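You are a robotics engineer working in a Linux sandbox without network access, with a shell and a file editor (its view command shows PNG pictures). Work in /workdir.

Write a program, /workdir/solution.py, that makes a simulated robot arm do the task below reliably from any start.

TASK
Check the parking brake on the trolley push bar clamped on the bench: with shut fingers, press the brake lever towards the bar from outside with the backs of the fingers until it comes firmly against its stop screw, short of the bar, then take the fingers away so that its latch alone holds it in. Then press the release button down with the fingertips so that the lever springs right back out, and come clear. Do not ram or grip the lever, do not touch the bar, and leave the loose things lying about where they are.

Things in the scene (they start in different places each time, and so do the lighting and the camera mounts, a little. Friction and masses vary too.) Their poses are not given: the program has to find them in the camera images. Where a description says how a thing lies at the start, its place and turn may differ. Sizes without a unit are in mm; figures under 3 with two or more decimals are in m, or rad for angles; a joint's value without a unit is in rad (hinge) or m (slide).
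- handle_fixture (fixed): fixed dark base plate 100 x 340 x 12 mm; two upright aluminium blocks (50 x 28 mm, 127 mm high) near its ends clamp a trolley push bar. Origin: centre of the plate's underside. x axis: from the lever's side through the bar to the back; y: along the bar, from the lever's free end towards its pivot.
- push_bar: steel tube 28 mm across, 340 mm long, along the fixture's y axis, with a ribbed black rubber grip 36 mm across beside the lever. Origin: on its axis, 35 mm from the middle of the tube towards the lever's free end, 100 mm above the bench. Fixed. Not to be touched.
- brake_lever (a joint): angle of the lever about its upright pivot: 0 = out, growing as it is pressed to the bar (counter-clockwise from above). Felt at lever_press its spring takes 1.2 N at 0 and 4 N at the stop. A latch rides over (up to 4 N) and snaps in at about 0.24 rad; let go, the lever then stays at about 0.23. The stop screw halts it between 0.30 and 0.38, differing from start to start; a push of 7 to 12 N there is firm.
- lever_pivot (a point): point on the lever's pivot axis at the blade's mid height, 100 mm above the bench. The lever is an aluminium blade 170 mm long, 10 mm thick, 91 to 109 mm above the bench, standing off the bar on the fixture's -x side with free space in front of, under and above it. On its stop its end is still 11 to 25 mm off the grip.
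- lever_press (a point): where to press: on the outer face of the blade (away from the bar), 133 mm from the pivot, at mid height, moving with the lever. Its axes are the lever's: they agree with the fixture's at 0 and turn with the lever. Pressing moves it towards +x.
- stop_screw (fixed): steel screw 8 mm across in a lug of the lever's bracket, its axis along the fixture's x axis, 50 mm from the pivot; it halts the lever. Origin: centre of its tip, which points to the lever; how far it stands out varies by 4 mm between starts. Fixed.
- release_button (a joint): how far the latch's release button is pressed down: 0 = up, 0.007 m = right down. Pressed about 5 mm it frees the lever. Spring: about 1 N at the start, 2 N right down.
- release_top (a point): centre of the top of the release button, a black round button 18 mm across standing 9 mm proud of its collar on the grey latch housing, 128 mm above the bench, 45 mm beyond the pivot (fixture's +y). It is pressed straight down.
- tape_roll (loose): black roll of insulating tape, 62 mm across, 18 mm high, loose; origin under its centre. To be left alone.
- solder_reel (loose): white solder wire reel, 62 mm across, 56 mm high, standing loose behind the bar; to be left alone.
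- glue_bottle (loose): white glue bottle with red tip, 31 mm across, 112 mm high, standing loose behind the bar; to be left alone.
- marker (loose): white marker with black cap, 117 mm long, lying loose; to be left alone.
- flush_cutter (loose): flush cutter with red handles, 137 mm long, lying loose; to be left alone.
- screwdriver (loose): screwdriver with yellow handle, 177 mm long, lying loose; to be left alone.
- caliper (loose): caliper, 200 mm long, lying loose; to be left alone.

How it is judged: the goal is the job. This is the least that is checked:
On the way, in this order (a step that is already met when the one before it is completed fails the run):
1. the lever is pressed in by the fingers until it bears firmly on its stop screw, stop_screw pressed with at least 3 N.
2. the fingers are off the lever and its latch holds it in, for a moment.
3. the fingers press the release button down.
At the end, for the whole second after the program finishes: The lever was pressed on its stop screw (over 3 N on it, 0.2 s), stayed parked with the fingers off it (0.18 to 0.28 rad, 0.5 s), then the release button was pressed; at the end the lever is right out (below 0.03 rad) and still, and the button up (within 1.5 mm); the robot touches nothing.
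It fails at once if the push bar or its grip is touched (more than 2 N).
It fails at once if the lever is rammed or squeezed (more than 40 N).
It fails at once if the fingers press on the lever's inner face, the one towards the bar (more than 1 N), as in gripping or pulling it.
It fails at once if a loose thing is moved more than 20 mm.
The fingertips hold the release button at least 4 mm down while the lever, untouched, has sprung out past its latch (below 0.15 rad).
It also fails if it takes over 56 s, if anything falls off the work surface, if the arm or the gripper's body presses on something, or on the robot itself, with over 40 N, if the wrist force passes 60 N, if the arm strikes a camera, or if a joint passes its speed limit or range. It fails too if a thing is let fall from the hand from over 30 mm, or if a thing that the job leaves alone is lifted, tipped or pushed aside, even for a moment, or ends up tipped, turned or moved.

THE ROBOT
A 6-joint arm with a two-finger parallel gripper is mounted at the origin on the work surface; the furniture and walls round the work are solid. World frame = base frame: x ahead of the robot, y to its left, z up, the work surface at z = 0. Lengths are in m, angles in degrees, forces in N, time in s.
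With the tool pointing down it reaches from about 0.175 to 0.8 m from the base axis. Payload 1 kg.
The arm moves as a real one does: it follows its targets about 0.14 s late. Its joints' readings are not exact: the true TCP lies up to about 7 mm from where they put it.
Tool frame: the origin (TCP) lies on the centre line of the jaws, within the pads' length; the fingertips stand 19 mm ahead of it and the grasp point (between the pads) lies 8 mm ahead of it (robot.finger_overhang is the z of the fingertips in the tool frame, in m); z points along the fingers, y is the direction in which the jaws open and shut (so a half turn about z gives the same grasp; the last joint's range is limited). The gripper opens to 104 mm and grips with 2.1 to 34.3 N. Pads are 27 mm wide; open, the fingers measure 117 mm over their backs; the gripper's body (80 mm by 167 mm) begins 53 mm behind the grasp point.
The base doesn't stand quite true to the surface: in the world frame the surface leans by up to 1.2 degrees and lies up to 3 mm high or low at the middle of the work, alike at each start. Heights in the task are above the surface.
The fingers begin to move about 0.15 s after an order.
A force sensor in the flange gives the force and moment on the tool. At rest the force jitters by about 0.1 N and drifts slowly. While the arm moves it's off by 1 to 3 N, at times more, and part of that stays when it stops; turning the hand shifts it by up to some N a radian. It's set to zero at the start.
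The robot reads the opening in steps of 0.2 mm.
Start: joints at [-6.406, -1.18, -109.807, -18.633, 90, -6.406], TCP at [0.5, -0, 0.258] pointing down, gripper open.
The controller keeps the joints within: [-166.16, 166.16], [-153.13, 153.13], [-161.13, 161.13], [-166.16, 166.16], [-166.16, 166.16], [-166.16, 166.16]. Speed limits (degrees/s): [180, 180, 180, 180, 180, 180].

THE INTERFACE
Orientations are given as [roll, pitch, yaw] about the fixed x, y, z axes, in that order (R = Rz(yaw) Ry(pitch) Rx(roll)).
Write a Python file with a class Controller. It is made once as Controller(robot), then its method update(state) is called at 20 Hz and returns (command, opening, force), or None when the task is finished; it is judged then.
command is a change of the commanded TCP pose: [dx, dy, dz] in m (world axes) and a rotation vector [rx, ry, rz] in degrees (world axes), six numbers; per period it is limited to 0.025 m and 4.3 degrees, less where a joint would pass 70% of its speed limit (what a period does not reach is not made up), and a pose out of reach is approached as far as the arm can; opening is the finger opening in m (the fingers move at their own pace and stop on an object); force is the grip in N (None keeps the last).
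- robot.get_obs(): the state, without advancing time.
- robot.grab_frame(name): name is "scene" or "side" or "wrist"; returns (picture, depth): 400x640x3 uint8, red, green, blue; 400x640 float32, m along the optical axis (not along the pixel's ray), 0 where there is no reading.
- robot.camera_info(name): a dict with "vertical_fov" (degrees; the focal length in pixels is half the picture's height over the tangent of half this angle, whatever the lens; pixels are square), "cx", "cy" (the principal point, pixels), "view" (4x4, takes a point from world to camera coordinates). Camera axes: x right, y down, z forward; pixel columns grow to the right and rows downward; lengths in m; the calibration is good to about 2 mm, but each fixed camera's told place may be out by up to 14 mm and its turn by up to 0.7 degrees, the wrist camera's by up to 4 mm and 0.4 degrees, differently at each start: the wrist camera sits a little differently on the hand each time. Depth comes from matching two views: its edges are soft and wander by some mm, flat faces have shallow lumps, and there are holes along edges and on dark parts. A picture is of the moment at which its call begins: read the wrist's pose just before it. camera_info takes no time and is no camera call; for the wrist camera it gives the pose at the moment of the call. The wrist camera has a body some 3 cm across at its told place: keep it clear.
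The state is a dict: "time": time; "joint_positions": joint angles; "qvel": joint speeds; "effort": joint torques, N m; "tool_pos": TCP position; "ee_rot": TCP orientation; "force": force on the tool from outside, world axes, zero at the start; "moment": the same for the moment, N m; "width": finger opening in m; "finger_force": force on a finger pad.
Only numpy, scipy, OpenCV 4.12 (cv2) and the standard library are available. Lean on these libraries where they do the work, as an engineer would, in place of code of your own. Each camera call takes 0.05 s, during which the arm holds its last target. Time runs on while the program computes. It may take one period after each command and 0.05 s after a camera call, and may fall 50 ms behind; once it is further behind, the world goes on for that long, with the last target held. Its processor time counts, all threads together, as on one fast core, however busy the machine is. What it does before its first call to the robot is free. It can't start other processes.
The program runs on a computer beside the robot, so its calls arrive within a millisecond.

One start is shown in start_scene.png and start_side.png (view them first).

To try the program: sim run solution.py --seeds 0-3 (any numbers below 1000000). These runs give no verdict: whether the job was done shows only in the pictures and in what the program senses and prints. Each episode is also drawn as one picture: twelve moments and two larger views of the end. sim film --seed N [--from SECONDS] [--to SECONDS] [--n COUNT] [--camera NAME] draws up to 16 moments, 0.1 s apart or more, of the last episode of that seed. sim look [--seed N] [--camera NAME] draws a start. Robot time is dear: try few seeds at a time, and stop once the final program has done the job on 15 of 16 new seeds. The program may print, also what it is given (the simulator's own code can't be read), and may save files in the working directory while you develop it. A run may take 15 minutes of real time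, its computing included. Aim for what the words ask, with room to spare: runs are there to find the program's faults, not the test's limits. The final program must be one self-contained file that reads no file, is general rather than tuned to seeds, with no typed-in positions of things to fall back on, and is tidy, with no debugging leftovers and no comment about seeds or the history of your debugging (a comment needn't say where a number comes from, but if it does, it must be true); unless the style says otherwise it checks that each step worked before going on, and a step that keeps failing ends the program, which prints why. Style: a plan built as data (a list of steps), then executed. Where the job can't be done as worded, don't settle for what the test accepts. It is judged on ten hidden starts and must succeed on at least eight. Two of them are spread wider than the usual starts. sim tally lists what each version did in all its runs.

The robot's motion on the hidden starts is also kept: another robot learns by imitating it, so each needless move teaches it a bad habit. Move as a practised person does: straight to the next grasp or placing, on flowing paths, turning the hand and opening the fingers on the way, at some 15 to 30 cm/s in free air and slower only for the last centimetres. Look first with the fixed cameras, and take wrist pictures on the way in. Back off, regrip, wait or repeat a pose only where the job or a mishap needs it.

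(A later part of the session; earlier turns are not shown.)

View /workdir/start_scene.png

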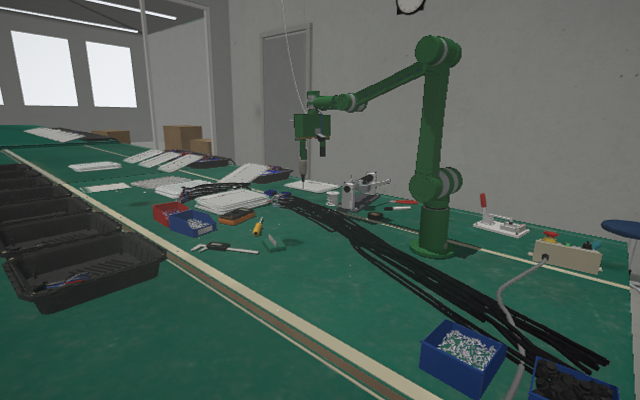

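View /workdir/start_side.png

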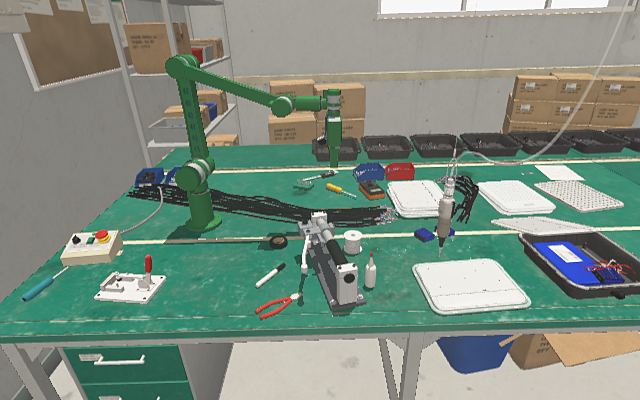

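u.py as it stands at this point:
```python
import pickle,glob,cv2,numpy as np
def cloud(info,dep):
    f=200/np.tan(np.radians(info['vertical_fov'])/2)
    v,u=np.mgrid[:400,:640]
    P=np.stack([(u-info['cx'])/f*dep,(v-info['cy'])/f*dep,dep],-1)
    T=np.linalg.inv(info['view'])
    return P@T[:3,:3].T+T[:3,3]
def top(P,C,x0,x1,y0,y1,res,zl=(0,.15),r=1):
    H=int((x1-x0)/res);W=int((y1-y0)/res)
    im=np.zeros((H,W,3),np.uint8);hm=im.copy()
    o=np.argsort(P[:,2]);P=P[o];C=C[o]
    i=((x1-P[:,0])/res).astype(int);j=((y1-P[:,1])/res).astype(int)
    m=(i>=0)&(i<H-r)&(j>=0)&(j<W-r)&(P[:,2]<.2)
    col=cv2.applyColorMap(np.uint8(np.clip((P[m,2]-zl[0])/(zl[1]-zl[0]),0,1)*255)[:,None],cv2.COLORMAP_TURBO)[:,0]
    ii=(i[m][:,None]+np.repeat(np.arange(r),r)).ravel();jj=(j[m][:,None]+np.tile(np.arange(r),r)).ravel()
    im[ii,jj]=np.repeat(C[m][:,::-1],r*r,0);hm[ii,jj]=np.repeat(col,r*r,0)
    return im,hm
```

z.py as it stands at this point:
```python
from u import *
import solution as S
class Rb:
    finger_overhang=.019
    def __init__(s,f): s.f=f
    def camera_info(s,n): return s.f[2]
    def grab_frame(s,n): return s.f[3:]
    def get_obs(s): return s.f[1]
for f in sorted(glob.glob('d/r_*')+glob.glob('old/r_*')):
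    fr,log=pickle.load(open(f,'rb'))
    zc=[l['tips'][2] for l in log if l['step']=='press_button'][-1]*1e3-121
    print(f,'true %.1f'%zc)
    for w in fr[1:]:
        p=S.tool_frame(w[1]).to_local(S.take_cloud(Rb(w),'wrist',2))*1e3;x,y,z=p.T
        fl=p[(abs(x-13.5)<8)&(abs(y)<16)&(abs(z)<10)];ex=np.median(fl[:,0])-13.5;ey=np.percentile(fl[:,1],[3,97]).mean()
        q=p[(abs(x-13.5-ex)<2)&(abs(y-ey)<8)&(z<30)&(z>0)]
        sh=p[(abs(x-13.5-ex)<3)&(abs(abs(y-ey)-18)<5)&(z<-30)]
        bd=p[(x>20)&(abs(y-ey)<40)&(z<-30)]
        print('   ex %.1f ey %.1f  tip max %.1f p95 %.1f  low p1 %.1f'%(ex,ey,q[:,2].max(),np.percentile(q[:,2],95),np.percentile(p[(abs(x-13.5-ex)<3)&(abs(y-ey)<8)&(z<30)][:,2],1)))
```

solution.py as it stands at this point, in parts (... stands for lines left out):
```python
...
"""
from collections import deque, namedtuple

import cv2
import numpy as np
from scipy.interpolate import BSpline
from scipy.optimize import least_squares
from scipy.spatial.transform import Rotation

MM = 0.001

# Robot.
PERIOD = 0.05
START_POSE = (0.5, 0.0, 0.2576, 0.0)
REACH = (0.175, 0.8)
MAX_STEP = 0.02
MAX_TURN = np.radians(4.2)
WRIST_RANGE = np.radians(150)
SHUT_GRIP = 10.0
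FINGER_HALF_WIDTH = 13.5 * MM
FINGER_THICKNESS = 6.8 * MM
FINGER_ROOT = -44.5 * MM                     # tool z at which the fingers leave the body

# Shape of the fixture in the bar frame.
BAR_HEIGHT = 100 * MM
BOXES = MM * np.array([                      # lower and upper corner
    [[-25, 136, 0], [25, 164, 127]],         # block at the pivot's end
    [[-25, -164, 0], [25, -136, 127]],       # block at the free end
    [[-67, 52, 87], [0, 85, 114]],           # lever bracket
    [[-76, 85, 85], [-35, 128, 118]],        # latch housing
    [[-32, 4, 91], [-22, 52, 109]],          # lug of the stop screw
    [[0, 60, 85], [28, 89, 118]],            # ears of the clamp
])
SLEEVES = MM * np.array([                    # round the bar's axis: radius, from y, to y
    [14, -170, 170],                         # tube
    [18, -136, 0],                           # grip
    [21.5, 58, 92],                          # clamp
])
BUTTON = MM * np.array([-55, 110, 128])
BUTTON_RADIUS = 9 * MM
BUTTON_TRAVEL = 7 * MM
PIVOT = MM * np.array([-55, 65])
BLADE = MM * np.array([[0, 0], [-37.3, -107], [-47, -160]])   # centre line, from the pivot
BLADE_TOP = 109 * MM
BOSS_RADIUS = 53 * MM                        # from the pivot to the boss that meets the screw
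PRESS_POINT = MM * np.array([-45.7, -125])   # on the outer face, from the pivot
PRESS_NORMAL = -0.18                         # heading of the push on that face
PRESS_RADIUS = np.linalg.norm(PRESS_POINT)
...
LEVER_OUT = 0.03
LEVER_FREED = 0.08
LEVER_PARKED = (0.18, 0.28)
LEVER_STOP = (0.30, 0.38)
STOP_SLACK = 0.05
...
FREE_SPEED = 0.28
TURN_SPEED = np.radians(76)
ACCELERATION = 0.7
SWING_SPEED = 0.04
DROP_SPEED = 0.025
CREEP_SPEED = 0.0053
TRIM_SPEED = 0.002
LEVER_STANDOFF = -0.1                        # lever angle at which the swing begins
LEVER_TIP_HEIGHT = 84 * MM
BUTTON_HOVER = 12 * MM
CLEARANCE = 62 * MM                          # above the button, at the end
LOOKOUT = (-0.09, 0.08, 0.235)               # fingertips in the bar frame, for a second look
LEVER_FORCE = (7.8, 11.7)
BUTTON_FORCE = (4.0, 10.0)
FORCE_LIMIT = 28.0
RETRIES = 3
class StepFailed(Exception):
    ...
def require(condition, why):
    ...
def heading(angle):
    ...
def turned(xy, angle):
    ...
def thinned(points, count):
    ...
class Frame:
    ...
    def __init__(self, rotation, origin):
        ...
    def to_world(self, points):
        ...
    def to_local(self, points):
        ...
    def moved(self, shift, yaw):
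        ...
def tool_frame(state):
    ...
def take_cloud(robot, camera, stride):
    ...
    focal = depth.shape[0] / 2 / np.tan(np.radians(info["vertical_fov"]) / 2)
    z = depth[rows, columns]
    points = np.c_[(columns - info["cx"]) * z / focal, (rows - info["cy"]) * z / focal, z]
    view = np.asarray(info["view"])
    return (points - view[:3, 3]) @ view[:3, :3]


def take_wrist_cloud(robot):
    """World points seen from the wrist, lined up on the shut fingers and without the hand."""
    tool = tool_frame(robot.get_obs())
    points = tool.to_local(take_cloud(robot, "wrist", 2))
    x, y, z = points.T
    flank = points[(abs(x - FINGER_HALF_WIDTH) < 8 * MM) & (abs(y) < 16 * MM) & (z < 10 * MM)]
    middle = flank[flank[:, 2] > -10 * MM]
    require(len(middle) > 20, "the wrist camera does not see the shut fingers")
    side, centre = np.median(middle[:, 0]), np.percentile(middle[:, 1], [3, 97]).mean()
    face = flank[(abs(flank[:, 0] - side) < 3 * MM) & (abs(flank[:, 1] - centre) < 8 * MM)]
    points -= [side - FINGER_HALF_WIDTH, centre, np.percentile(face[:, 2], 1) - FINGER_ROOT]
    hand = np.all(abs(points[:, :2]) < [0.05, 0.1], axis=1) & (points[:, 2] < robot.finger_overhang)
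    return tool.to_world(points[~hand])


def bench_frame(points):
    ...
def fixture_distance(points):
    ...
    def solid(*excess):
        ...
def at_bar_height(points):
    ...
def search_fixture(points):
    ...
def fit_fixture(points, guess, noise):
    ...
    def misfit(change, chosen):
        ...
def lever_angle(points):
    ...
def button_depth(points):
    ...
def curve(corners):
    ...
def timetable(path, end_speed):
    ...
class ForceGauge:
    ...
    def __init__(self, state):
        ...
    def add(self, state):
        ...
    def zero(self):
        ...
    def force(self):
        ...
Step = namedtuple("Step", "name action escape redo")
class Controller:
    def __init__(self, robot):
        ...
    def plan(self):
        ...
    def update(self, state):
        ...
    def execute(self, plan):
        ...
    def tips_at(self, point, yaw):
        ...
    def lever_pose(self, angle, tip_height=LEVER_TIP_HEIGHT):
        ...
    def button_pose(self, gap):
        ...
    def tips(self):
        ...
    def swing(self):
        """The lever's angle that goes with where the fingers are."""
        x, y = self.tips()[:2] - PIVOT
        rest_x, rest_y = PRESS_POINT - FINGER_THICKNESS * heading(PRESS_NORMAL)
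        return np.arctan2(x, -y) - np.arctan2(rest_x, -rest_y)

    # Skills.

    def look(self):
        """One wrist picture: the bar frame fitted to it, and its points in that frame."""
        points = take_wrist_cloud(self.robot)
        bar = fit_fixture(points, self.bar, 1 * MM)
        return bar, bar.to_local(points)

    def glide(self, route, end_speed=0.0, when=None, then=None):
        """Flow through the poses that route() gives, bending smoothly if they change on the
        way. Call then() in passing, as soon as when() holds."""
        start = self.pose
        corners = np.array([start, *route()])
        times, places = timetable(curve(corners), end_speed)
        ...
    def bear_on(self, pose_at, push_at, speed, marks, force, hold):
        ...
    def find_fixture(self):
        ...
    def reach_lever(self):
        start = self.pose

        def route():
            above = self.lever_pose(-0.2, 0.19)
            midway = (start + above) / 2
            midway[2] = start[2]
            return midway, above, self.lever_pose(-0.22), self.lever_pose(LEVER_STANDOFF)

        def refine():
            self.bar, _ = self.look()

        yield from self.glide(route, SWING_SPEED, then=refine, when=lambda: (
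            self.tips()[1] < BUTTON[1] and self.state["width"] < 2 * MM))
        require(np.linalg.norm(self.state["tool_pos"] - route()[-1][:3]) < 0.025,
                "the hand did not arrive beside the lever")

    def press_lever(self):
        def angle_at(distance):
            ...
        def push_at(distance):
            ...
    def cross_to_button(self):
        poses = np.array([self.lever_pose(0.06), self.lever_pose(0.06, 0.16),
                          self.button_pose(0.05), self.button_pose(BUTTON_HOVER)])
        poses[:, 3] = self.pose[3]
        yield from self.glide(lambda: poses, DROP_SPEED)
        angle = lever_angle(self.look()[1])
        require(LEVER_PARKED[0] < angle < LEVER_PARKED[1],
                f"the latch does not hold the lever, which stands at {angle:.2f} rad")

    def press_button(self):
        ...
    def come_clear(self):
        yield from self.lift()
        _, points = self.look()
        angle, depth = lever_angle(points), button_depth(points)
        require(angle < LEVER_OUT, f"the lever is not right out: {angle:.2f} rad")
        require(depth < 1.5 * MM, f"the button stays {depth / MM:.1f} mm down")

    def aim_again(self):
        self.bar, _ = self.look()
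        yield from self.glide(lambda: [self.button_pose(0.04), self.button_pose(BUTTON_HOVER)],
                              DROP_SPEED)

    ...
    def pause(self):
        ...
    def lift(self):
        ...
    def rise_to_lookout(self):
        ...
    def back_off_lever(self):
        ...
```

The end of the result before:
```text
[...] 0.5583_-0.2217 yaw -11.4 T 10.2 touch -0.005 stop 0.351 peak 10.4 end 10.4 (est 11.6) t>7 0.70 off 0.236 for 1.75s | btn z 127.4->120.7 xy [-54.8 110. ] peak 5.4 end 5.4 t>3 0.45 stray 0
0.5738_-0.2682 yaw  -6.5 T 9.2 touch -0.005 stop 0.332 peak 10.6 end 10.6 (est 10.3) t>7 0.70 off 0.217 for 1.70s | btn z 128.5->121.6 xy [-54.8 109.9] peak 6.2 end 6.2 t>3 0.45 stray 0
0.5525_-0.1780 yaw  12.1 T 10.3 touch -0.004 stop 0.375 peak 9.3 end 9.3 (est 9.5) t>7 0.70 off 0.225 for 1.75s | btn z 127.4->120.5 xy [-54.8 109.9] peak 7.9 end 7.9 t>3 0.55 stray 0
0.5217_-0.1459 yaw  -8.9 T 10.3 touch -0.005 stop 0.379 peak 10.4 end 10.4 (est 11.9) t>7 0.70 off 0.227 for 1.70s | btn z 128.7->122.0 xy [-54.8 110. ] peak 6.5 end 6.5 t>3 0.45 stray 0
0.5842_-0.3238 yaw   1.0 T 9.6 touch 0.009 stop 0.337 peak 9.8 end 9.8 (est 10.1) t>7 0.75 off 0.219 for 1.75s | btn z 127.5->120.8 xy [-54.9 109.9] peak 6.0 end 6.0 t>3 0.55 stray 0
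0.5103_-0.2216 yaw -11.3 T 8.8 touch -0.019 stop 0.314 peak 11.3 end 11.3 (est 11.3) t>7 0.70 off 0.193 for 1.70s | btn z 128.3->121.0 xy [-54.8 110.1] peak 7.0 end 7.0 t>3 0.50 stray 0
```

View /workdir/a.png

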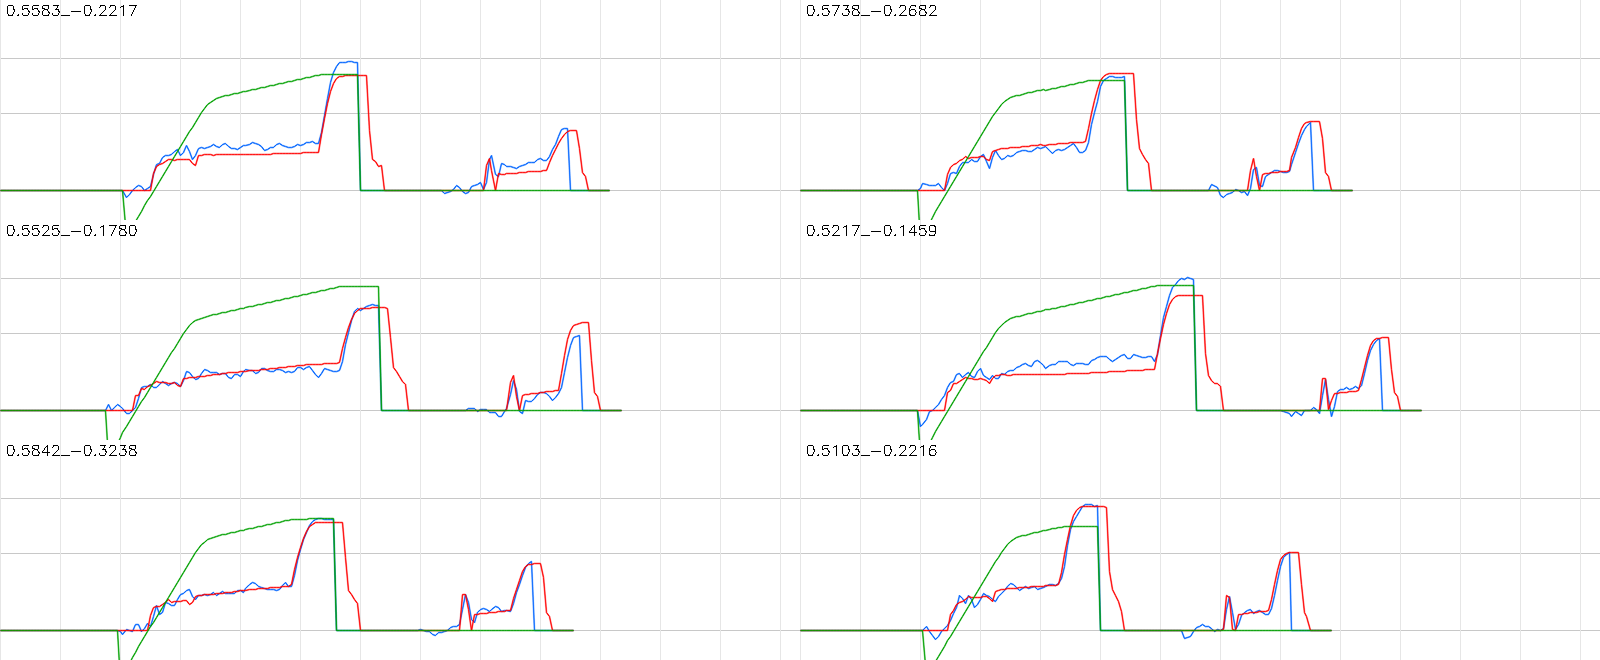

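```bash
cd /workdir; mkdir -p fin; mv d/r_* fin; sim run dev.py --seeds 106-111 | grep -E "^seed.*(ran|fail|err)|peaks|failed|Giving|lever [-0]|button [-0]|Brake|Error" | tr -s ' ' | paste -sd' ' | sed 's/seed /\nseed /g; s/(forces smoothed[^:]*://g'; python3 sum.py; sim run solution.py --seeds 112-115
```

View /workdir/a.png

```text

seed 106: ran (12.55 s)  peaks  {'wrist_N': 30.74, 'joint_speed': 0.35}  lever 0.231  'press the button' failed: the fingers are blocked  lever 0.002  lever 0.007  button -0.6  Brake checked: it reached its stop, stayed parked and sprang back out. 
seed 107: ran (9.95 s)  peaks  {'wrist_N': 14.33, 'joint_speed': 0.34}  lever 0.234  lever -0.020  lever 0.009  button -0.4  Brake checked: it reached its stop, stayed parked and sprang back out. 
seed 108: ran (11.05 s)  peaks  {'wrist_N': 12.66, 'joint_speed': 0.31}  lever 0.230  lever -0.010  lever 0.010  button -0.6  Brake checked: it reached its stop, stayed parked and sprang back out. 
seed 109: ran (11.1 s)  peaks  {'wrist_N': 15.32, 'joint_speed': 0.31}  lever 0.234  lever -0.017  lever 0.007  button -0.4  Brake checked: it reached its stop, stayed parked and sprang back out.  peaks  {'wrist_N': 60.32, 'joint_speed': 0.26}  lever 0.235 
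seed 111: ran (10.85 s)  peaks  {'wrist_N': 12.24, 'joint_speed': 0.32}  lever 0.229  lever -0.014  lever 0.003  button -0.7  Brake checked: it reached its stop, stayed parked and sprang back out.
0.5582_-0.1877 yaw  -0.2 T 8.6 touch -0.020 stop 0.305 peak 10.7 end 10.7 (est 10.8) t>7 0.75 off 0.193 for 1.75s | btn z 127.5->120.8 xy [-54.8 110. ] peak 6.4 end 6.4 t>3 0.45 stray 0
0.4913_-0.2186 yaw  -8.4 T 9.8 touch -0.004 stop 0.348 peak 11.1 end 11.1 (est 11.3) t>7 0.75 off 0.223 for 1.75s | btn z 127.3->120.6 xy [-54.8 110. ] peak 7.7 end 7.7 t>3 0.45 stray 0
0.5183_-0.2742 yaw  -3.6 T 9.7 touch -0.006 stop 0.348 peak 10.2 end 10.2 (est 10.0) t>7 0.75 off 0.194 for 1.70s | btn z 127.3->120.6 xy [-54.8 109.9] peak 7.3 end 7.3 t>3 0.45 stray 0
0.5792_-0.1487 yaw  10.2 T 11.2 touch -0.005 stop 0.353 peak 10.0 end 10.0 (est 10.9) t>7 0.70 off 0.193 for 1.15s | btn z 141.1->121.4 xy [-54.8 109.9] peak 23.0 end 6.6 t>3 0.95 stray 0
0.5076_-0.2226 yaw  -3.0 T 9.5 touch -0.019 stop 0.348 peak 9.9 end 9.9 (est 9.9) t>7 0.70 off 0.189 for 1.65s | btn z 128.6->121.8 xy [-54.8 110. ] peak 6.5 end 6.5 t>3 0.45 stray 0
seed 112: ran (11.55 s)
  peaks (forces smoothed over 0.04 s; joint_speed as a share of its limit): {'wrist_N': 12.11, 'joint_speed': 0.3}
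  printed:
    Brake checked: it reached its stop, stayed parked and sprang back out.
seed 113: ran (12.0 s)
  peaks (forces smoothed over 0.04 s; joint_speed as a share of its limit): {'wrist_N': 11.53, 'joint_speed': 0.21}
  printed:
    Brake checked: it reached its stop, stayed parked and sprang back out.
seed 114: ran (10.9 s)
  peaks (forces smoothed over 0.04 s; joint_speed as a share of its limit): {'wrist_N': 13.23, 'joint_speed': 0.27}
  printed:
    Brake checked: it reached its stop, stayed parked and sprang back out.
seed 115: ran (10.75 s)
  peaks (forces smoothed over 0.04 s; joint_speed as a share of its limit): {'wrist_N': 12.8, 'joint_speed': 0.21}
  printed:
    Brake checked: it reached its stop, stayed parked and sprang back out.
seed 112 drawn, picture: /workdir/pics/film_31_112.png
seed 113 drawn, picture: /workdir/pics/film_31_113.png
seed 114 drawn, picture: /workdir/pics/film_31_114.png
seed 115 drawn, picture: /workdir/pics/film_31_115.png
4 run
```

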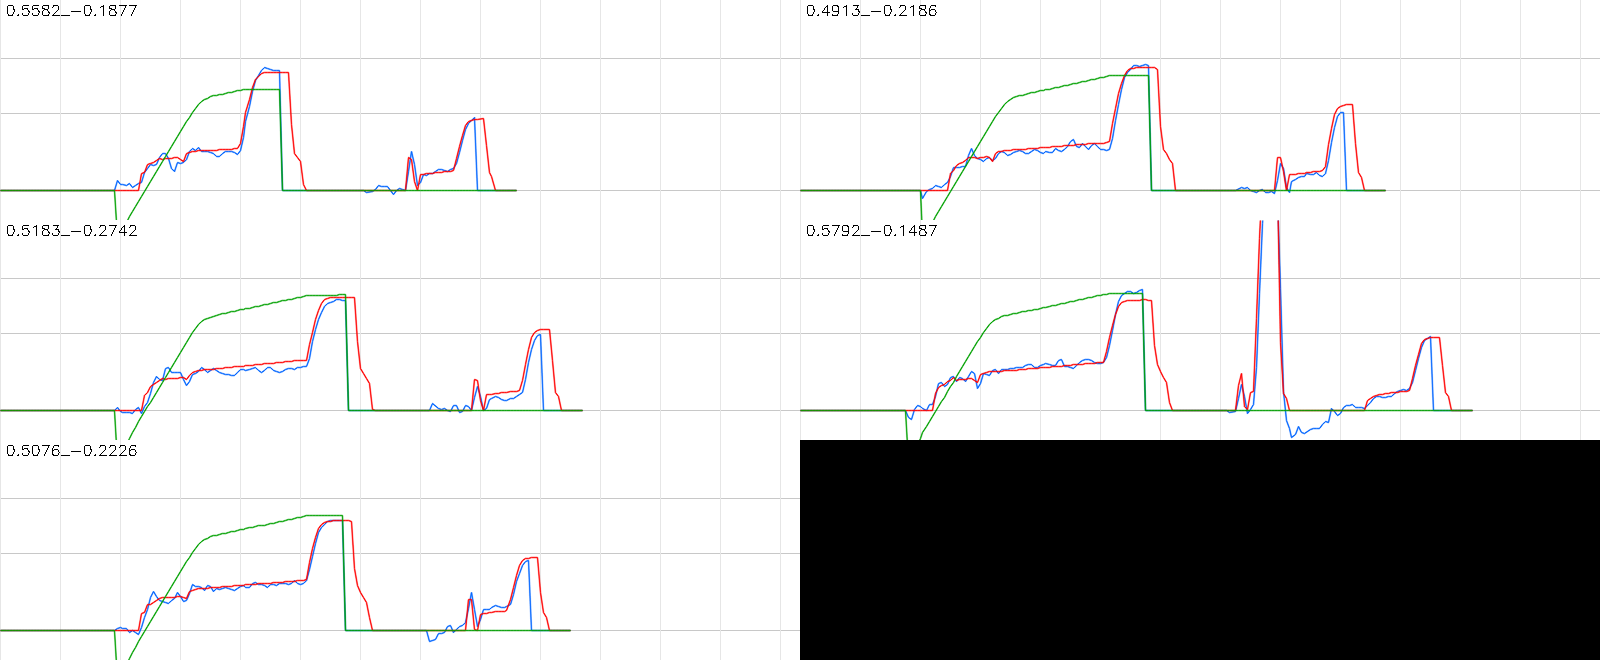

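```bash
cd /workdir; cat > z.py <<'E'
from u import *
import solution as S
class Rb:
    finger_overhang=.019
    def __init__(s,f): s.f=f
    def camera_info(s,n): return s.f[2]
    def grab_frame(s,n): return s.f[3:]
    def get_obs(s): return s.f[1]
for f in sorted(glob.glob('d/r_*')+glob.glob('fin/r_*')):
    fr,log=pickle.load(open(f,'rb'))
    print(f,[ (l['bar'][1]*1e3).round(1) for l in (log[0],log[60],log[-1])])
    for w in fr[1:3]:
        p=S.tool_frame(w[1]).to_local(S.take_cloud(Rb(w),'wrist',2))*1e3;x,y,z=p.T
        fl=p[(abs(x-13.5)<8)&(abs(y)<16)&(z<10)];m=fl[fl[:,2]>-10];ex=np.median(m[:,0])-13.5;ey=np.percentile(m[:,1],[3,97]).mean()
        q=fl[(abs(fl[:,0]-13.5-ex)<3)&(abs(fl[:,1]-ey)<8)]
        print('   t %.2f w %.1f ex %.1f ey %.1f n %d root'%(w[1]['time'],w[1]['width']*1e3,ex,ey,len(q)),np.percentile(q[:,2],[0,1,2,5,10]).round(1))
    if '0.5792' in f:
        ims=[]
        for w in fr[1:3]:
            dep=w[4];c=cv2.applyColorMap(np.uint8(np.clip((dep-.05)/.15,0,1)*255),cv2.COLORMAP_TURBO);c[dep==0]=0
            ims.append(np.hstack([w[3][...,::-1],c]))
        cv2.imwrite('b.png',np.vstack(ims))
E
python3 z.py; sim tally
```

View /workdir/b.png

```text
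d/r_0.4913_-0.2186.pkl [array([ 490.7, -208.6,   -0.9]), array([ 491.3, -218.6,   -3.3]), array([ 491.3, -218.6,   -3.3])]
   t 0.95 w 0.4 ex 0.5 ey 4.9 n 446 root [-56.7 -42.6 -42.1 -40.9 -38.9]
   t 7.25 w 0.4 ex 0.7 ey 4.6 n 440 root [-44.2 -42.2 -41.9 -40.4 -38.5]
d/r_0.5076_-0.2226.pkl [array([ 515. , -229.4,    3.1]), array([ 507.6, -222.6,   -5. ]), array([ 507.6, -222.6,   -5. ])]
   t 0.95 w 0.4 ex -1.7 ey 1.9 n 485 root [-57.4 -43.8 -43.1 -41.7 -39.3]
   t 7.15 w 0.4 ex -1.8 ey 1.8 n 473 root [-44.7 -43.7 -43.1 -42.1 -39.5]
d/r_0.5183_-0.2742.pkl [array([ 534.4, -270.2,    3.6]), array([ 518.3, -274.2,   -5. ]), array([ 518.3, -274.2,   -5. ])]
   t 1.05 w 0.4 ex -3.0 ey 0.9 n 449 root [-42.2 -40.6 -40.3 -39.4 -37.3]
   t 7.20 w 0.4 ex -3.1 ey 0.9 n 454 root [-41.9 -41.1 -40.4 -39.3 -37.1]
d/r_0.5582_-0.1877.pkl [array([ 547.2, -180.4,  -18.2]), array([ 558.2, -187.7,   -4.6]), array([ 558.2, -187.7,   -4.6])]
   t 0.80 w 0.4 ex -0.5 ey 2.2 n 448 root [-42.2 -41.7 -41.2 -40.1 -38. ]
   t 6.10 w 0.4 ex -0.4 ey 2.0 n 421 root [-42.  -41.  -40.6 -39.6 -37.6]
d/r_0.5792_-0.1487.pkl [array([ 576.7, -149.7,  -15.8]), array([ 579.6, -148.6,  -18.3]), array([ 579.2, -148.7,   -5.1])]
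   t 0.65 w 1.9 ex 0.3 ey 2.1 n 406 root [-58.6 -57.9 -44.7 -43.7 -41.3]
   t 7.15 w 0.4 ex 0.3 ey 1.9 n 490 root [-57.9 -44.  -43.5 -42.6 -40.4]
fin/r_0.5103_-0.2216.pkl [array([ 515.4, -231.5,   -8.5]), array([ 510.3, -221.6,   -4.6]), array([ 510.3, -221.6,   -4.6])]
   t 1.00 w 0.4 ex 0.2 ey 4.6 n 428 root [-44.4 -43.2 -42.7 -41.3 -38.9]
   t 6.40 w 0.4 ex 0.4 ey 4.6 n 443 root [-44.8 -42.7 -42.3 -41.2 -39.4]
fin/r_0.5217_-0.1459.pkl [array([ 514.9, -150.8,  -12.8]), array([ 521.7, -145.9,   -4.6]), array([ 521.7, -145.9,   -4.6])]
   t 0.65 w 1.9 ex -2.9 ey 1.0 n 406 root [-57.  -43.8 -43.4 -42.2 -39.9]
   t 8.05 w 0.4 ex -2.9 ey 1.0 n 482 root [-57.3 -43.5 -43.  -42.  -40.3]
fin/r_0.5525_-0.1780.pkl [array([ 538.9, -167.1,   14.8]), array([ 552.5, -178. ,   -4.5]), array([ 552.5, -178. ,   -4.5])]
   t 0.70 w 0.6 ex -1.6 ey 3.0 n 483 root [-56.4 -43.5 -42.9 -42.  -40.4]
   t 7.80 w 0.4 ex -1.6 ey 3.0 n 462 root [-43.9 -43.  -42.7 -41.2 -39.9]
fin/r_0.5583_-0.2217.pkl [array([ 557.2, -238.7,  -14.5]), array([ 558.3, -221.7,   -4.8]), array([ 558.3, -221.7,   -4.8])]
   t 1.00 w 0.4 ex 1.1 ey 0.7 n 370 root [-52.3 -39.1 -38.6 -37.9 -35.9]
   t 7.40 w 0.4 ex 1.1 ey 0.6 n 383 root [-39.7 -39.1 -38.6 -37.3 -35.2]
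fin/r_0.5738_-0.2682.pkl [array([ 570.1, -278. ,   -8.1]), array([ 573.8, -268.2,   -7.1]), array([ 573.8, -268.2,   -7.1])]
   t 1.05 w 0.4 ex -1.8 ey 1.6 n 472 root [-57.8 -44.7 -44.1 -43.1 -41.1]
   t 6.85 w 0.4 ex -1.9 ey 1.6 n 501 root [-57.4 -44.3 -44.1 -43.1 -40.6]
fin/r_0.5842_-0.3238.pkl [array([ 577.6, -317.5,   -8.5]), array([ 584.2, -323.8,   -6.9]), array([ 584.2, -323.8,   -6.9])]
   t 1.15 w 0.4 ex -2.1 ey 0.2 n 511 root [-58.4 -44.4 -44.3 -42.9 -41. ]
   t 7.00 w 0.4 ex -2.1 ey 0.2 n 501 root [-57.5 -44.2 -44.  -42.7 -41.1]
version 1, cap.py: 8 runs, on seeds 0-7; peak wrist force 0 N, highest fall 0 mm, largest shift of a thing to be left alone 0 mm
version 2, survey.py: 1 runs, on seeds 0; peak wrist force 1 N, highest fall 0 mm, largest shift of a thing to be left alone 0 mm
version 3, dev.py: 1 runs, on seeds 0; peak wrist force 16 N, highest fall 0 mm, largest shift of a thing to be left alone 0 mm
version 4, dev.py: 4 runs, on seeds 1-4; peak wrist force 16 N, highest fall 0 mm, largest shift of a thing to be left alone 0 mm
version 5, devf.py: 1 runs, on seeds 5; peak wrist force 13 N, highest fall 0 mm, largest shift of a thing to be left alone 0 mm
version 6, dev.py: 12 runs, on seeds 100-111; peak wrist force 60 N, highest fall 0 mm, largest shift of a thing to be left alone 0 mm
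version 7, solution.py as it stands: 4 runs, on seeds 112-115; peak wrist force 13 N, highest fall 0 mm, largest shift of a thing to be left alone 0 mm
```

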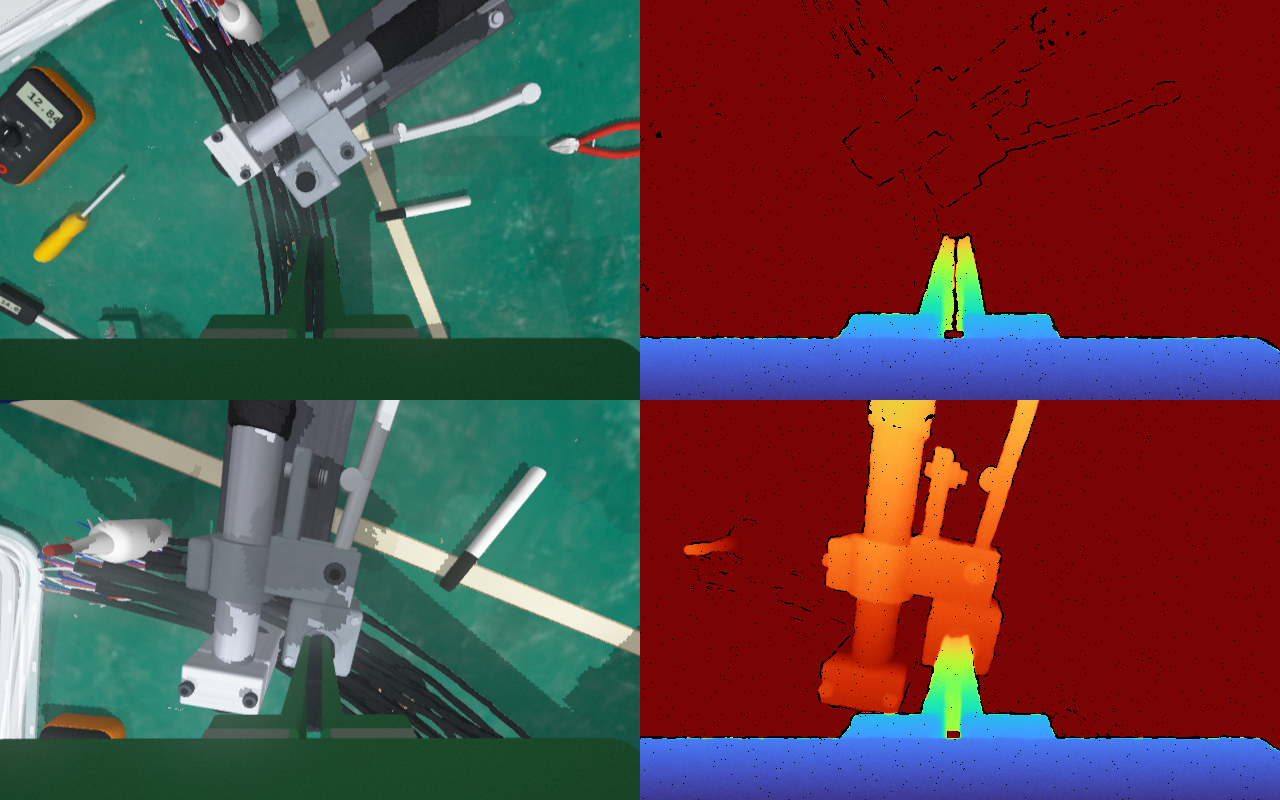

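```bash
cd /workdir; mv d/r_* fin; cat > z.py <<'E'
from u import *
import solution as S
from scipy.stats import binned_statistic
class Rb:
    finger_overhang=.019
    def __init__(s,f): s.f=f
    def camera_info(s,n): return s.f[2]
    def grab_frame(s,n): return s.f[3:]
    def get_obs(s): return s.f[1]
res=[]
for f in sorted(glob.glob('old/r_*')+glob.glob('fin/r_*')):
    fr,log=pickle.load(open(f,'rb'))
    l=[l for l in log if l['step']=='press_button'][-1]
    bottom=S.tool_frame(l['st']).to_world(np.array([0,0,.019]))
    bar=S.Frame(S.Rotation.from_matrix(l['bar'][0]),l['bar'][1]);row=[]
    for w in (fr[1],fr[-3] if len(fr)==5 else fr[2]):
        tool=S.tool_frame(w[1]);p=tool.to_local(S.take_cloud(Rb(w),'wrist',2));x,y,z=p.T*1e3
        m=p[(abs(x-13.5)<8)&(abs(y)<16)&(abs(z)<10)];ex=np.median(m[:,0])-.0135;ey=np.percentile(m[:,1],[3,97]).mean()
        body=p[(x>20)&(x<50)&(abs(y)<50)&(z<-30)]*1e3
        e=binned_statistic(body[:,1],body[:,2],'max',bins=20).statistic
        car=p[(abs(x-ex*1e3-15)<5)&(abs(abs(y-ey*1e3)-18)<6)&(z<-30)]*1e3
        c=binned_statistic(abs(car[:,1]-ey*1e3),car[:,2],'max',bins=6).statistic
        hand=(z<21)&(abs(x)<50)&(abs(y)<100)
        b=S.fit_fixture(tool.to_world(p[~hand]-[ex,ey,0]),bar,.001)
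        q=b.to_local(bottom)*1e3;need=121-q[2]   # z error implied by contact
        row+=[-need,np.nanmedian(e),np.nanstd(e),np.median(body[:,0])-ex*1e3,np.nanmedian(c),q[0]+55,q[1]-110]
    res.append(row);print(f[-18:-4],np.round(row,1))
r=np.array(res)
for o in(0,7):print('body',np.mean(r[:,o+1]-r[:,o]),np.std(r[:,o+1]-r[:,o]),'carriage',np.mean(r[:,o+4]-r[:,o]),np.std(r[:,o+4]-r[:,o]))
E
python3 -c "import numpy as np;np.set_printoptions(suppress=True,linewidth=200);exec(open('z.py').read())"
```

```text
0.4913_-0.2186 [  1.4 -54.4   6.4  23.7 -52.7   0.2  -0.    0.9 -53.8   6.4  23.5 -52.5   1.6  -0.7]
0.5076_-0.2226 [  1.5 -66.5   0.5  23.5 -52.3   0.2  -0.    0.9 -66.5   0.3  23.6 -52.4   1.3   0. ]
0.5103_-0.2216 [  1.3 -56.4   5.8  23.8 -52.5   0.2   0.1   0.8 -61.9   6.   23.5 -52.3   1.1  -0.2]
0.5183_-0.2742 [  3.6 -64.5   0.4  23.6 -50.1   0.2  -0.    3.1 -64.3   0.3  23.8 -50.2   0.5  -1. ]
0.5217_-0.1459 [  1.7 -66.6   0.4  23.8 -52.5   0.2  -0.    0.9 -66.6   0.4  23.8 -52.4   1.8  -0.5]
0.5525_-0.1780 [  0.5 -66.4   0.4  23.8 -52.2   0.2  -0.1   0.4 -66.4   0.3  23.8 -52.5   0.5  -1.1]
0.5582_-0.1877 [  2.6 -64.9   0.5  23.6 -51.1   0.1   0.    2.4 -64.8   0.4  23.5 -50.7   1.9  -0.3]
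0.5583_-0.2217 [  5.1 -49.7   6.7  23.7 -48.8   0.1  -0.    4.6 -49.9   6.9  23.7 -48.8   1.2  -0.6]
0.5738_-0.2682 [  0.4 -67.4   0.4  23.7 -53.2   0.2  -0.1  -0.1 -67.3   0.3  23.7 -53.4   0.9  -0.3]
0.5792_-0.1487 [ -0.2 -67.3   5.5  23.4 -53.3  -0.2   0.1  -0.5 -64.    5.7  23.4 -53.6   0.7  -0.3]
0.5842_-0.3238 [ -0.1 -67.3   0.5  23.7 -53.5   0.2  -0.1  -0.4 -67.5   0.3  23.7 -53.6   0.2  -0.6]
0.5018_-0.3144 [ -0.9 -67.4   5.8  23.8 -54.3   0.2  -0.1  -1.1 -63.    5.7  23.8 -53.7   0.5  -0.4]
0.5110_-0.2077 [  0.8 -66.8   0.4  23.8 -52.6   0.2  -0.1   0.4 -66.8   0.3  23.8 -52.4   1.   -0.4]
0.5217_-0.2714 [  3.2 -53.6   7.   23.5 -50.2  -0.7   0.    3.5 -50.9   7.2  23.6 -50.5  -0.2   0.1]
0.5323_-0.1963 [  3.8 -51.3   6.4  23.9 -49.2   0.3  -0.    3.5 -53.6   6.5  24.  -49.4   0.6  -0. ]
0.5341_-0.2786 [ -0.2 -67.5   0.4  23.8 -53.2   0.   -0.1  -0.1 -67.3   0.5  23.9 -53.4   1.   -0.5]
0.5438_-0.2405 [  1.8 -66.1   0.4  24.  -51.5   0.2   0.3   1.4 -66.1   0.3  23.9 -51.4   0.9  -1.2]
body -64.1386802868355 5.276919360239081 carriage -53.49386422532205 0.3937595136727753
body -63.61533424506789 5.010392779045698 carriage -53.15777229527369 0.2910093413680341
```

```bash
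cd /workdir; python3 - <<'E'
s=open('solution.py').read()
def rep(a,b):
    global s
    assert s.count(a)==1,a
    s=s.replace(a,b)
def between(a,b,new):
    global s
    i=s.index(a);j=s.index(b,i);s=s[:i]+new+s[j:]
between("FINGER_ROOT =","\n","CARRIAGE_EDGE = -53.4 * MM                   # tool z of the lower edge of the jaws' carriages\nMOUNT_TOLERANCE = 8 * MM")
rep("from scipy.spatial.transform import Rotation\n","from scipy.spatial.transform import Rotation\nfrom scipy.stats import binned_statistic\n")
between("def take_wrist_cloud","    hand = np.all",'''def mount_error(points):
    """How far the wrist camera sees the hand from its true place, given tool-frame points:
    x and y from the flank of the shut fingers, z from the lower edge of their carriages."""
    x, y, z = points.T
    flank = (abs(x - FINGER_HALF_WIDTH) < MOUNT_TOLERANCE) & (abs(y) < 16 * MM) & (abs(z) < 10 * MM)
    require(flank.sum() > 20, "the wrist camera does not see the shut fingers")
    side, centre = np.median(x[flank]), np.percentile(y[flank], [3, 97]).mean()
    across = abs(y - centre)
    carriage = (abs(x - side) < 6 * MM) & (across > 12 * MM) & (across < 24 * MM) & (z < -30 * MM)
    require(carriage.sum() > 50, "the wrist camera does not see the jaws' carriages")
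    edge = np.nanmedian(binned_statistic(y[carriage], z[carriage], "max", bins=24).statistic)
    error = np.array([side - FINGER_HALF_WIDTH, centre, edge - CARRIAGE_EDGE])
    require(abs(error).max() < MOUNT_TOLERANCE, "the wrist camera sees the hand out of place")
    return error


def take_wrist_cloud(robot):
    """World points seen from the wrist, lined up on the hand and without it."""
    tool = tool_frame(robot.get_obs())
    points = tool.to_local(take_cloud(robot, "wrist", 2))
    points -= mount_error(points)
''')
rep('self.state["width"] < 2 * MM','self.state["width"] < 1 * MM')
between("    def look(self):","    def glide",'''    def look(self):
        """Refit the bar frame to a wrist picture; returns the picture's points in that frame."""
        points = take_wrist_cloud(self.robot)
        self.bar = fit_fixture(points, self.bar, 1 * MM)
        return self.bar.to_local(points)

''')
rep('''        def refine():
            self.bar, _ = self.look()

''','')
rep("then=refine","then=self.look")
rep("lever_angle(self.look()[1])","lever_angle(self.look())")
rep("_, points = self.look()","points = self.look()")
rep("        self.bar, _ = self.look()\n","        self.look()\n")
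open('solution.py','w').write(s)
E
awk 'length>100' solution.py; cat > z2.py <<'E'
from u import *
import solution as S,time
class Rb:
    finger_overhang=.019
    def __init__(s,f): s.f=f
    def camera_info(s,n): return s.f[2]
    def grab_frame(s,n): return s.f[3:]
    def get_obs(s): return s.f[1]
E=[];D=[];T=[]
for f in sorted(glob.glob('old/r_*')+glob.glob('fin/r_*')):
    fr,log=pickle.load(open(f,'rb'))
    l=[l for l in log if l['step']=='press_button'][-1]
    bottom=S.tool_frame(l['st']).to_world(np.array([0,0,.019]));bar=S.Frame(S.Rotation.from_matrix(l['bar'][0]),l['bar'][1])
    m=np.array([S.mount_error(S.tool_frame(w[1]).to_local(S.take_cloud(Rb(w),'wrist',2))) for w in fr[1:]])*1e3
    e=[]
    for w in fr[1:3]:
        t=time.time();b=S.fit_fixture(S.take_wrist_cloud(Rb(w)),bar,.001);T.append(time.time()-t);e.append(b.to_local(bottom)[2]*1e3-121)
    print(f[-18:-4],len(m),m.mean(0).round(1),'spread',np.ptp(m,axis=0).round(1),'height err',np.round(e,1))
print(max(T))
E
OMP_NUM_THREADS=1 python3 z2.py; cat solution.py tail.py > dev.py;  sim run dev.py --seeds 106,110 | grep -E "^seed|peaks|failed|Giving|lever [-0]|button [-0]|Brake|Error"; python3 sum.py
```

```text
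0.4913_-0.2186 4 [0.6 4.7 0.4] spread [0.2 0.3 0.3] height err [1.  0.3]
0.5076_-0.2226 4 [-1.7  1.8  0.7] spread [0.1 0.2 0.3] height err [0.7 0.1]
0.5103_-0.2216 4 [0.3 4.5 0.5] spread [0.3 0.2 0.1] height err [0.8 0.3]
0.5183_-0.2742 4 [-3.1  0.9  3. ] spread [0.1 0.1 0.2] height err [0.7 0.1]
0.5217_-0.1459 4 [-2.9  0.9  0.6] spread [0.  0.1 0.2] height err [1.2 0.2]
0.5525_-0.1780 4 [-1.7  2.9  0.8] spread [0.2 0.2 0.4] height err [-0.5 -0.4]
0.5582_-0.1877 4 [-0.4  2.2  2.4] spread [0.2 0.3 0.4] height err [ 0.4 -0.1]
0.5583_-0.2217 4 [1.1 0.6 4.3] spread [0.1 0.1 0.2] height err [0.8 0.2]
0.5738_-0.2682 4 [-1.9  1.6  0.1] spread [0.2 0.3 0.3] height err [ 0.4 -0.1]
0.5792_-0.1487 5 [ 0.3  2.  -0.4] spread [0.2 0.2 0.5] height err [0.2 0. ]
0.5842_-0.3238 4 [-2.1  0.2 -0.3] spread [0.1 0.1 0.6] height err [0.3 0.2]
0.5018_-0.3144 4 [ 0.1  1.5 -0.7] spread [0.1 0.5 0.4] height err [ 0.  -0.3]
0.5110_-0.2077 4 [-1.9 -1.4  0.5] spread [0.1 0.4 0.3] height err [ 0.4 -0.2]
0.5217_-0.2714 9 [2.4 2.  2.6] spread [0.3 0.2 0.2] height err [0.6 0.7]
0.5323_-0.1963 4 [0.4 1.4 3.6] spread [0.1 0.5 0.9] height err [ 0.1 -0.3]
0.5341_-0.2786 4 [-2.4  2.5 -0. ] spread [0.1 0.4 0.4] height err [-0.3 -0.1]
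0.5438_-0.2405 4 [-3.4  1.8  1.8] spread [0.1 0.2 0.2] height err [ 0.2 -0.4]
0.04027867317199707
seed 106: ran (11.2 s)
  peaks (forces smoothed over 0.04 s; joint_speed as a share of its limit): {'wrist_N': 10.62, 'joint_speed': 0.35}
       lever 0.234
       lever 0.011
       lever 0.004
       button -0.5
    Brake checked: it reached its stop, stayed parked and sprang back out.
seed 110: ran (10.35 s)
  peaks (forces smoothed over 0.04 s; joint_speed as a share of its limit): {'wrist_N': 10.45, 'joint_speed': 0.26}
       lever 0.231
       lever 0.011
       lever 0.004
       button -0.5
    Brake checked: it reached its stop, stayed parked and sprang back out.
seed 106 drawn, picture: /workdir/pics/film_33_106.png
seed 110 drawn, picture: /workdir/pics/film_33_110.png
0.5301_-0.1839 yaw  27.5 T 9.0 touch -0.004 stop 0.320 peak 8.5 end 8.5 (est 9.1) t>7 0.75 off 0.223 for 1.75s | btn z 127.4->120.5 xy [-54.9 109.8] peak 7.8 end 7.8 t>3 0.50 stray 0
0.5796_-0.1487 yaw  10.3 T 9.8 touch -0.005 stop 0.360 peak 9.6 end 9.6 (est 10.3) t>7 0.70 off 0.208 for 1.70s | btn z 127.5->120.7 xy [-54.9 109.9] peak 6.9 end 6.9 t>3 0.60 stray 0
```

```bash
cd /workdir; mv d/r_* fin; sim run dev.py --seeds 200-205 | grep -E "^seed [0-9]+:|peaks|failed|Giving|lever [-0]|button [-0]|Brake|Error" | tr -s ' ' | paste -sd' ' | sed 's/seed /\nseed /g; s/(forces smoothed[^:]*://g'; python3 sum.py
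```

```text

seed 200: ran (10.8 s)  peaks  {'wrist_N': 13.67, 'joint_speed': 0.36}  lever 0.228  lever 0.006  lever 0.006  button -0.6  Brake checked: it reached its stop, stayed parked and sprang back out. 
seed 201: ran (10.9 s)  peaks  {'wrist_N': 13.29, 'joint_speed': 0.31}  lever 0.233  lever 0.008  lever 0.001  button -0.7  Brake checked: it reached its stop, stayed parked and sprang back out. 
seed 202: ran (10.85 s)  peaks  {'wrist_N': 11.78, 'joint_speed': 0.3}  lever 0.224  lever 0.006  lever 0.007  button -0.6  Brake checked: it reached its stop, stayed parked and sprang back out. 
seed 203: ran (10.9 s)  peaks  {'wrist_N': 12.3, 'joint_speed': 0.23}  lever 0.234  lever 0.007  lever 0.005  button -0.6  Brake checked: it reached its stop, stayed parked and sprang back out. 
seed 204: ran (9.8 s)  peaks  {'wrist_N': 13.51, 'joint_speed': 0.39}  lever 0.228  lever 0.014  lever 0.005  button -0.8  Brake checked: it reached its stop, stayed parked and sprang back out. 
seed 205: ran (10.7 s)  peaks  {'wrist_N': 12.07, 'joint_speed': 0.38}  lever 0.226  lever 0.009  lever 0.007  button -0.6  Brake checked: it reached its stop, stayed parked and sprang back out.
0.5714_-0.2488 yaw  12.3 T 9.5 touch -0.005 stop 0.341 peak 9.5 end 9.5 (est 9.5) t>7 0.75 off 0.197 for 1.70s | btn z 127.3->120.5 xy [-54.8 110. ] peak 7.3 end 7.3 t>3 0.55 stray 0
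0.5219_-0.2266 yaw   7.9 T 9.6 touch 0.009 stop 0.339 peak 9.8 end 9.8 (est 10.3) t>7 0.75 off 0.224 for 1.75s | btn z 127.3->120.4 xy [-54.8 110. ] peak 5.9 end 5.9 t>3 0.40 stray 0
0.5474_-0.3579 yaw   8.4 T 9.6 touch -0.006 stop 0.327 peak 9.2 end 9.2 (est 9.9) t>7 0.80 off 0.219 for 1.70s | btn z 128.4->121.4 xy [-54.9 110. ] peak 5.5 end 5.5 t>3 0.55 stray 0
0.5954_-0.2252 yaw -13.3 T 9.4 touch -0.019 stop 0.329 peak 11.3 end 11.3 (est 11.7) t>7 0.75 off 0.219 for 1.75s | btn z 127.5->120.9 xy [-54.8 110. ] peak 6.0 end 6.0 t>3 0.50 stray 0
0.6309_-0.1291 yaw  -1.8 T 8.4 touch -0.005 stop 0.291 peak 11.2 end 11.2 (est 11.6) t>7 0.75 off 0.222 for 1.80s | btn z 127.4->120.6 xy [-54.8 110. ] peak 5.7 end 5.7 t>3 0.50 stray 0
0.5800_-0.1861 yaw -14.8 T 9.3 touch -0.006 stop 0.327 peak 10.4 end 10.4 (est 11.6) t>7 0.65 off 0.223 for 1.75s | btn z 127.6->120.9 xy [-54.8 110. ] peak 5.9 end 5.9 t>3 0.55 stray 0
```

```bash
cd /workdir; mv d/r_* fin; sim run dev.py --seeds 206-211 | grep -E "^seed [0-9]+:|peaks|failed|Giving|lever [-0]|button [-0]|Brake|Error" | tr -s ' ' | paste -sd' ' | sed 's/seed /\nseed /g; s/(forces smoothed[^:]*://g'; python3 sum.py; sim run solution.py --seeds 212-215; sim film --seed 215 --n 16 --camera side; sim tally | tail -3
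```

```text

seed 206: ran (11.35 s)  peaks  {'wrist_N': 12.53, 'joint_speed': 0.35}  lever 0.231  lever 0.009  lever 0.005  button -0.8  Brake checked: it reached its stop, stayed parked and sprang back out. 
seed 207: ran (11.55 s)  peaks  {'wrist_N': 13.12, 'joint_speed': 0.31}  lever 0.231  lever 0.005  lever 0.005  button -0.7  Brake checked: it reached its stop, stayed parked and sprang back out. 
seed 208: ran (11.65 s)  peaks  {'wrist_N': 11.33, 'joint_speed': 0.33}  lever 0.230  lever 0.008  lever 0.005  button -0.4  Brake checked: it reached its stop, stayed parked and sprang back out. 
seed 209: ran (9.95 s)  peaks  {'wrist_N': 14.43, 'joint_speed': 0.3}  lever 0.231  lever 0.013  lever 0.003  button -0.6  Brake checked: it reached its stop, stayed parked and sprang back out. 
seed 210: ran (11.2 s)  peaks  {'wrist_N': 13.29, 'joint_speed': 0.32}  lever 0.232  lever 0.008  lever 0.002  button -0.6  Brake checked: it reached its stop, stayed parked and sprang back out. 
seed 211: ran (10.9 s)  peaks  {'wrist_N': 11.53, 'joint_speed': 0.22}  lever 0.225  lever 0.002  lever 0.005  button -0.9  Brake checked: it reached its stop, stayed parked and sprang back out.
0.4865_-0.2910 yaw -10.0 T 8.6 touch -0.005 stop 0.304 peak 10.9 end 10.9 (est 11.0) t>7 0.75 off 0.229 for 1.75s | btn z 128.3->121.1 xy [-54.8 110. ] peak 6.6 end 6.6 t>3 0.45 stray 0
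0.4973_-0.2555 yaw  -6.2 T 10.2 touch -0.005 stop 0.368 peak 10.3 end 10.3 (est 9.9) t>7 0.75 off 0.202 for 1.75s | btn z 127.4->120.8 xy [-54.8 109.9] peak 7.0 end 7.0 t>3 0.45 stray 0
0.5838_-0.2992 yaw -11.8 T 10.0 touch -0.004 stop 0.361 peak 10.9 end 10.9 (est 11.3) t>7 0.75 off 0.199 for 1.65s | btn z 128.4->121.4 xy [-54.8 109.9] peak 6.2 end 6.2 t>3 0.55 stray 0
0.5944_-0.2484 yaw   5.7 T 10.3 touch -0.005 stop 0.377 peak 9.3 end 9.3 (est 9.7) t>7 0.70 off 0.213 for 1.70s | btn z 128.3->121.1 xy [-54.8 110. ] peak 6.1 end 6.1 t>3 0.55 stray 0
0.5242_-0.3380 yaw  -9.4 T 9.8 touch -0.006 stop 0.346 peak 10.2 end 10.2 (est 10.8) t>7 0.75 off 0.188 for 1.70s | btn z 127.4->120.7 xy [-54.7 110. ] peak 6.0 end 6.0 t>3 0.50 stray 0
0.4913_-0.3484 yaw   2.3 T 9.6 touch 0.009 stop 0.335 peak 9.0 end 9.0 (est 9.5) t>7 0.70 off 0.224 for 1.75s | btn z 127.5->120.8 xy [-54.7 110. ] peak 7.1 end 7.1 t>3 0.55 stray 0
seed 212: ran (10.3 s)
  peaks (forces smoothed over 0.04 s; joint_speed as a share of its limit): {'wrist_N': 11.91, 'joint_speed': 0.24}
  printed:
    Brake checked: it reached its stop, stayed parked and sprang back out.
seed 213: ran (10.6 s)
  peaks (forces smoothed over 0.04 s; joint_speed as a share of its limit): {'wrist_N': 13.77, 'joint_speed': 0.34}
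  printed:
    Brake checked: it reached its stop, stayed parked and sprang back out.
seed 214: ran (11.05 s, 0.05 s of it while the program computed)
  peaks (forces smoothed over 0.04 s; joint_speed as a share of its limit): {'wrist_N': 11.0, 'joint_speed': 0.25}
  printed:
    Brake checked: it reached its stop, stayed parked and sprang back out.
seed 215: ran (11.0 s)
  peaks (forces smoothed over 0.04 s; joint_speed as a share of its limit): {'wrist_N': 11.53, 'joint_speed': 0.33}
  printed:
    Brake checked: it reached its stop, stayed parked and sprang back out.
seed 212 drawn, picture: /workdir/pics/film_49_212.png
seed 213 drawn, picture: /workdir/pics/film_49_213.png
seed 214 drawn, picture: /workdir/pics/film_49_214.png
seed 215 drawn, picture: /workdir/pics/film_49_215.png
4 run
picture: /workdir/pics/part_1_215.png
version 7, solution.py: 4 runs, on seeds 112-115; peak wrist force 13 N, highest fall 0 mm, largest shift of a thing to be left alone 0 mm
version 8, dev.py: 14 runs, on seeds 106,110,200-211; peak wrist force 14 N, highest fall 0 mm, largest shift of a thing to be left alone 0 mm
version 9, solution.py as it stands: 4 runs, on seeds 212-215; peak wrist force 14 N, highest fall 0 mm, largest shift of a thing to be left alone 0 mm
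```

View /workdir/pics/part_1_215.png

```bash
cd /workdir; mkdir -p scratch; mv cap.py survey.py u.py v.py m.py t.py z.py z2.py clear.py tail.py show.py sum.py fault.py margin.py basin.py dev.py devf.py a.png b.png d old fin scratch/; rm -rf __pycache__; ls; grep -nE "print|open\(|seed|pickle" solution.py
```

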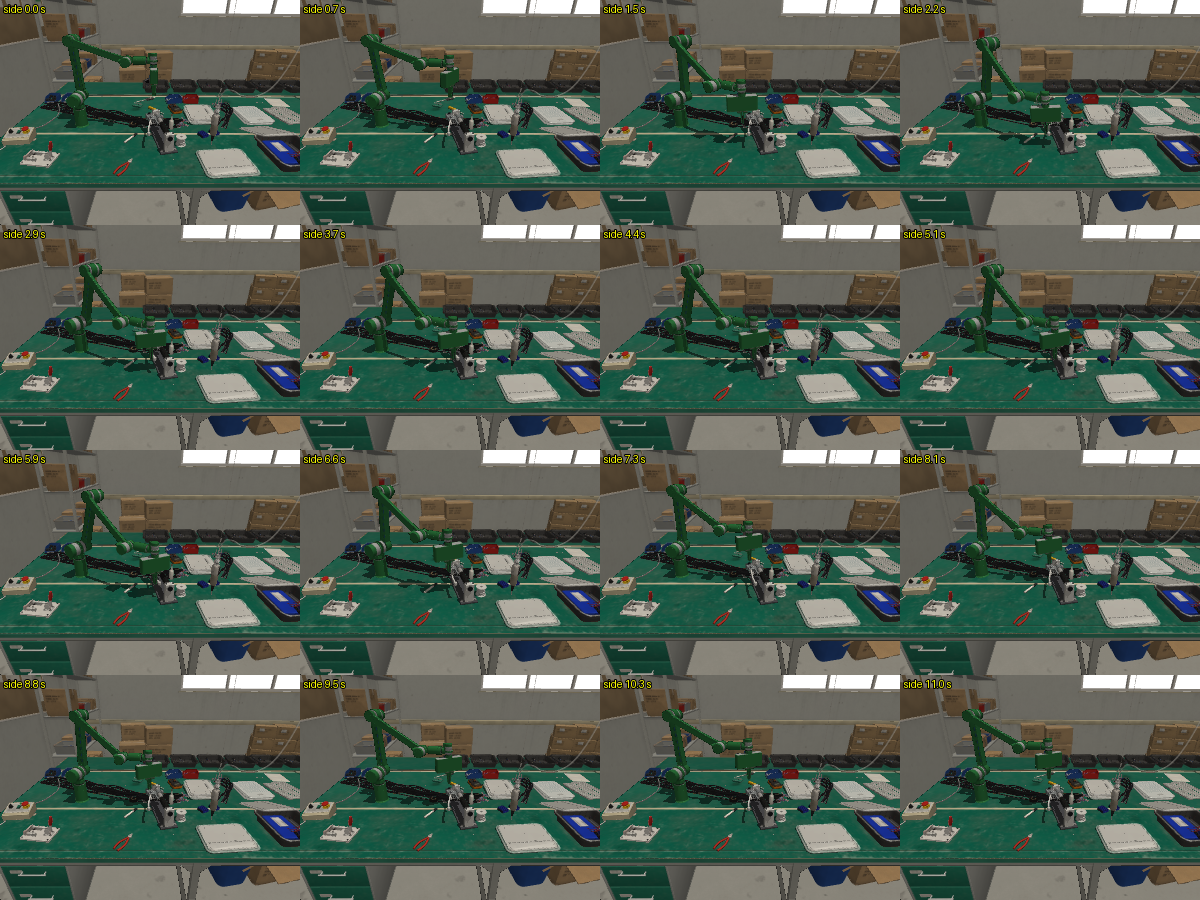

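```text
pics
scratch
solution.py
start_scene.png
start_side.png
368:                print(f"'{step.name}' failed: {why}")
372:                    print(f"Giving up at '{step.name}': {why}")
375:        print("Brake checked: it reached its stop, stayed parked and sprang back out.")
```

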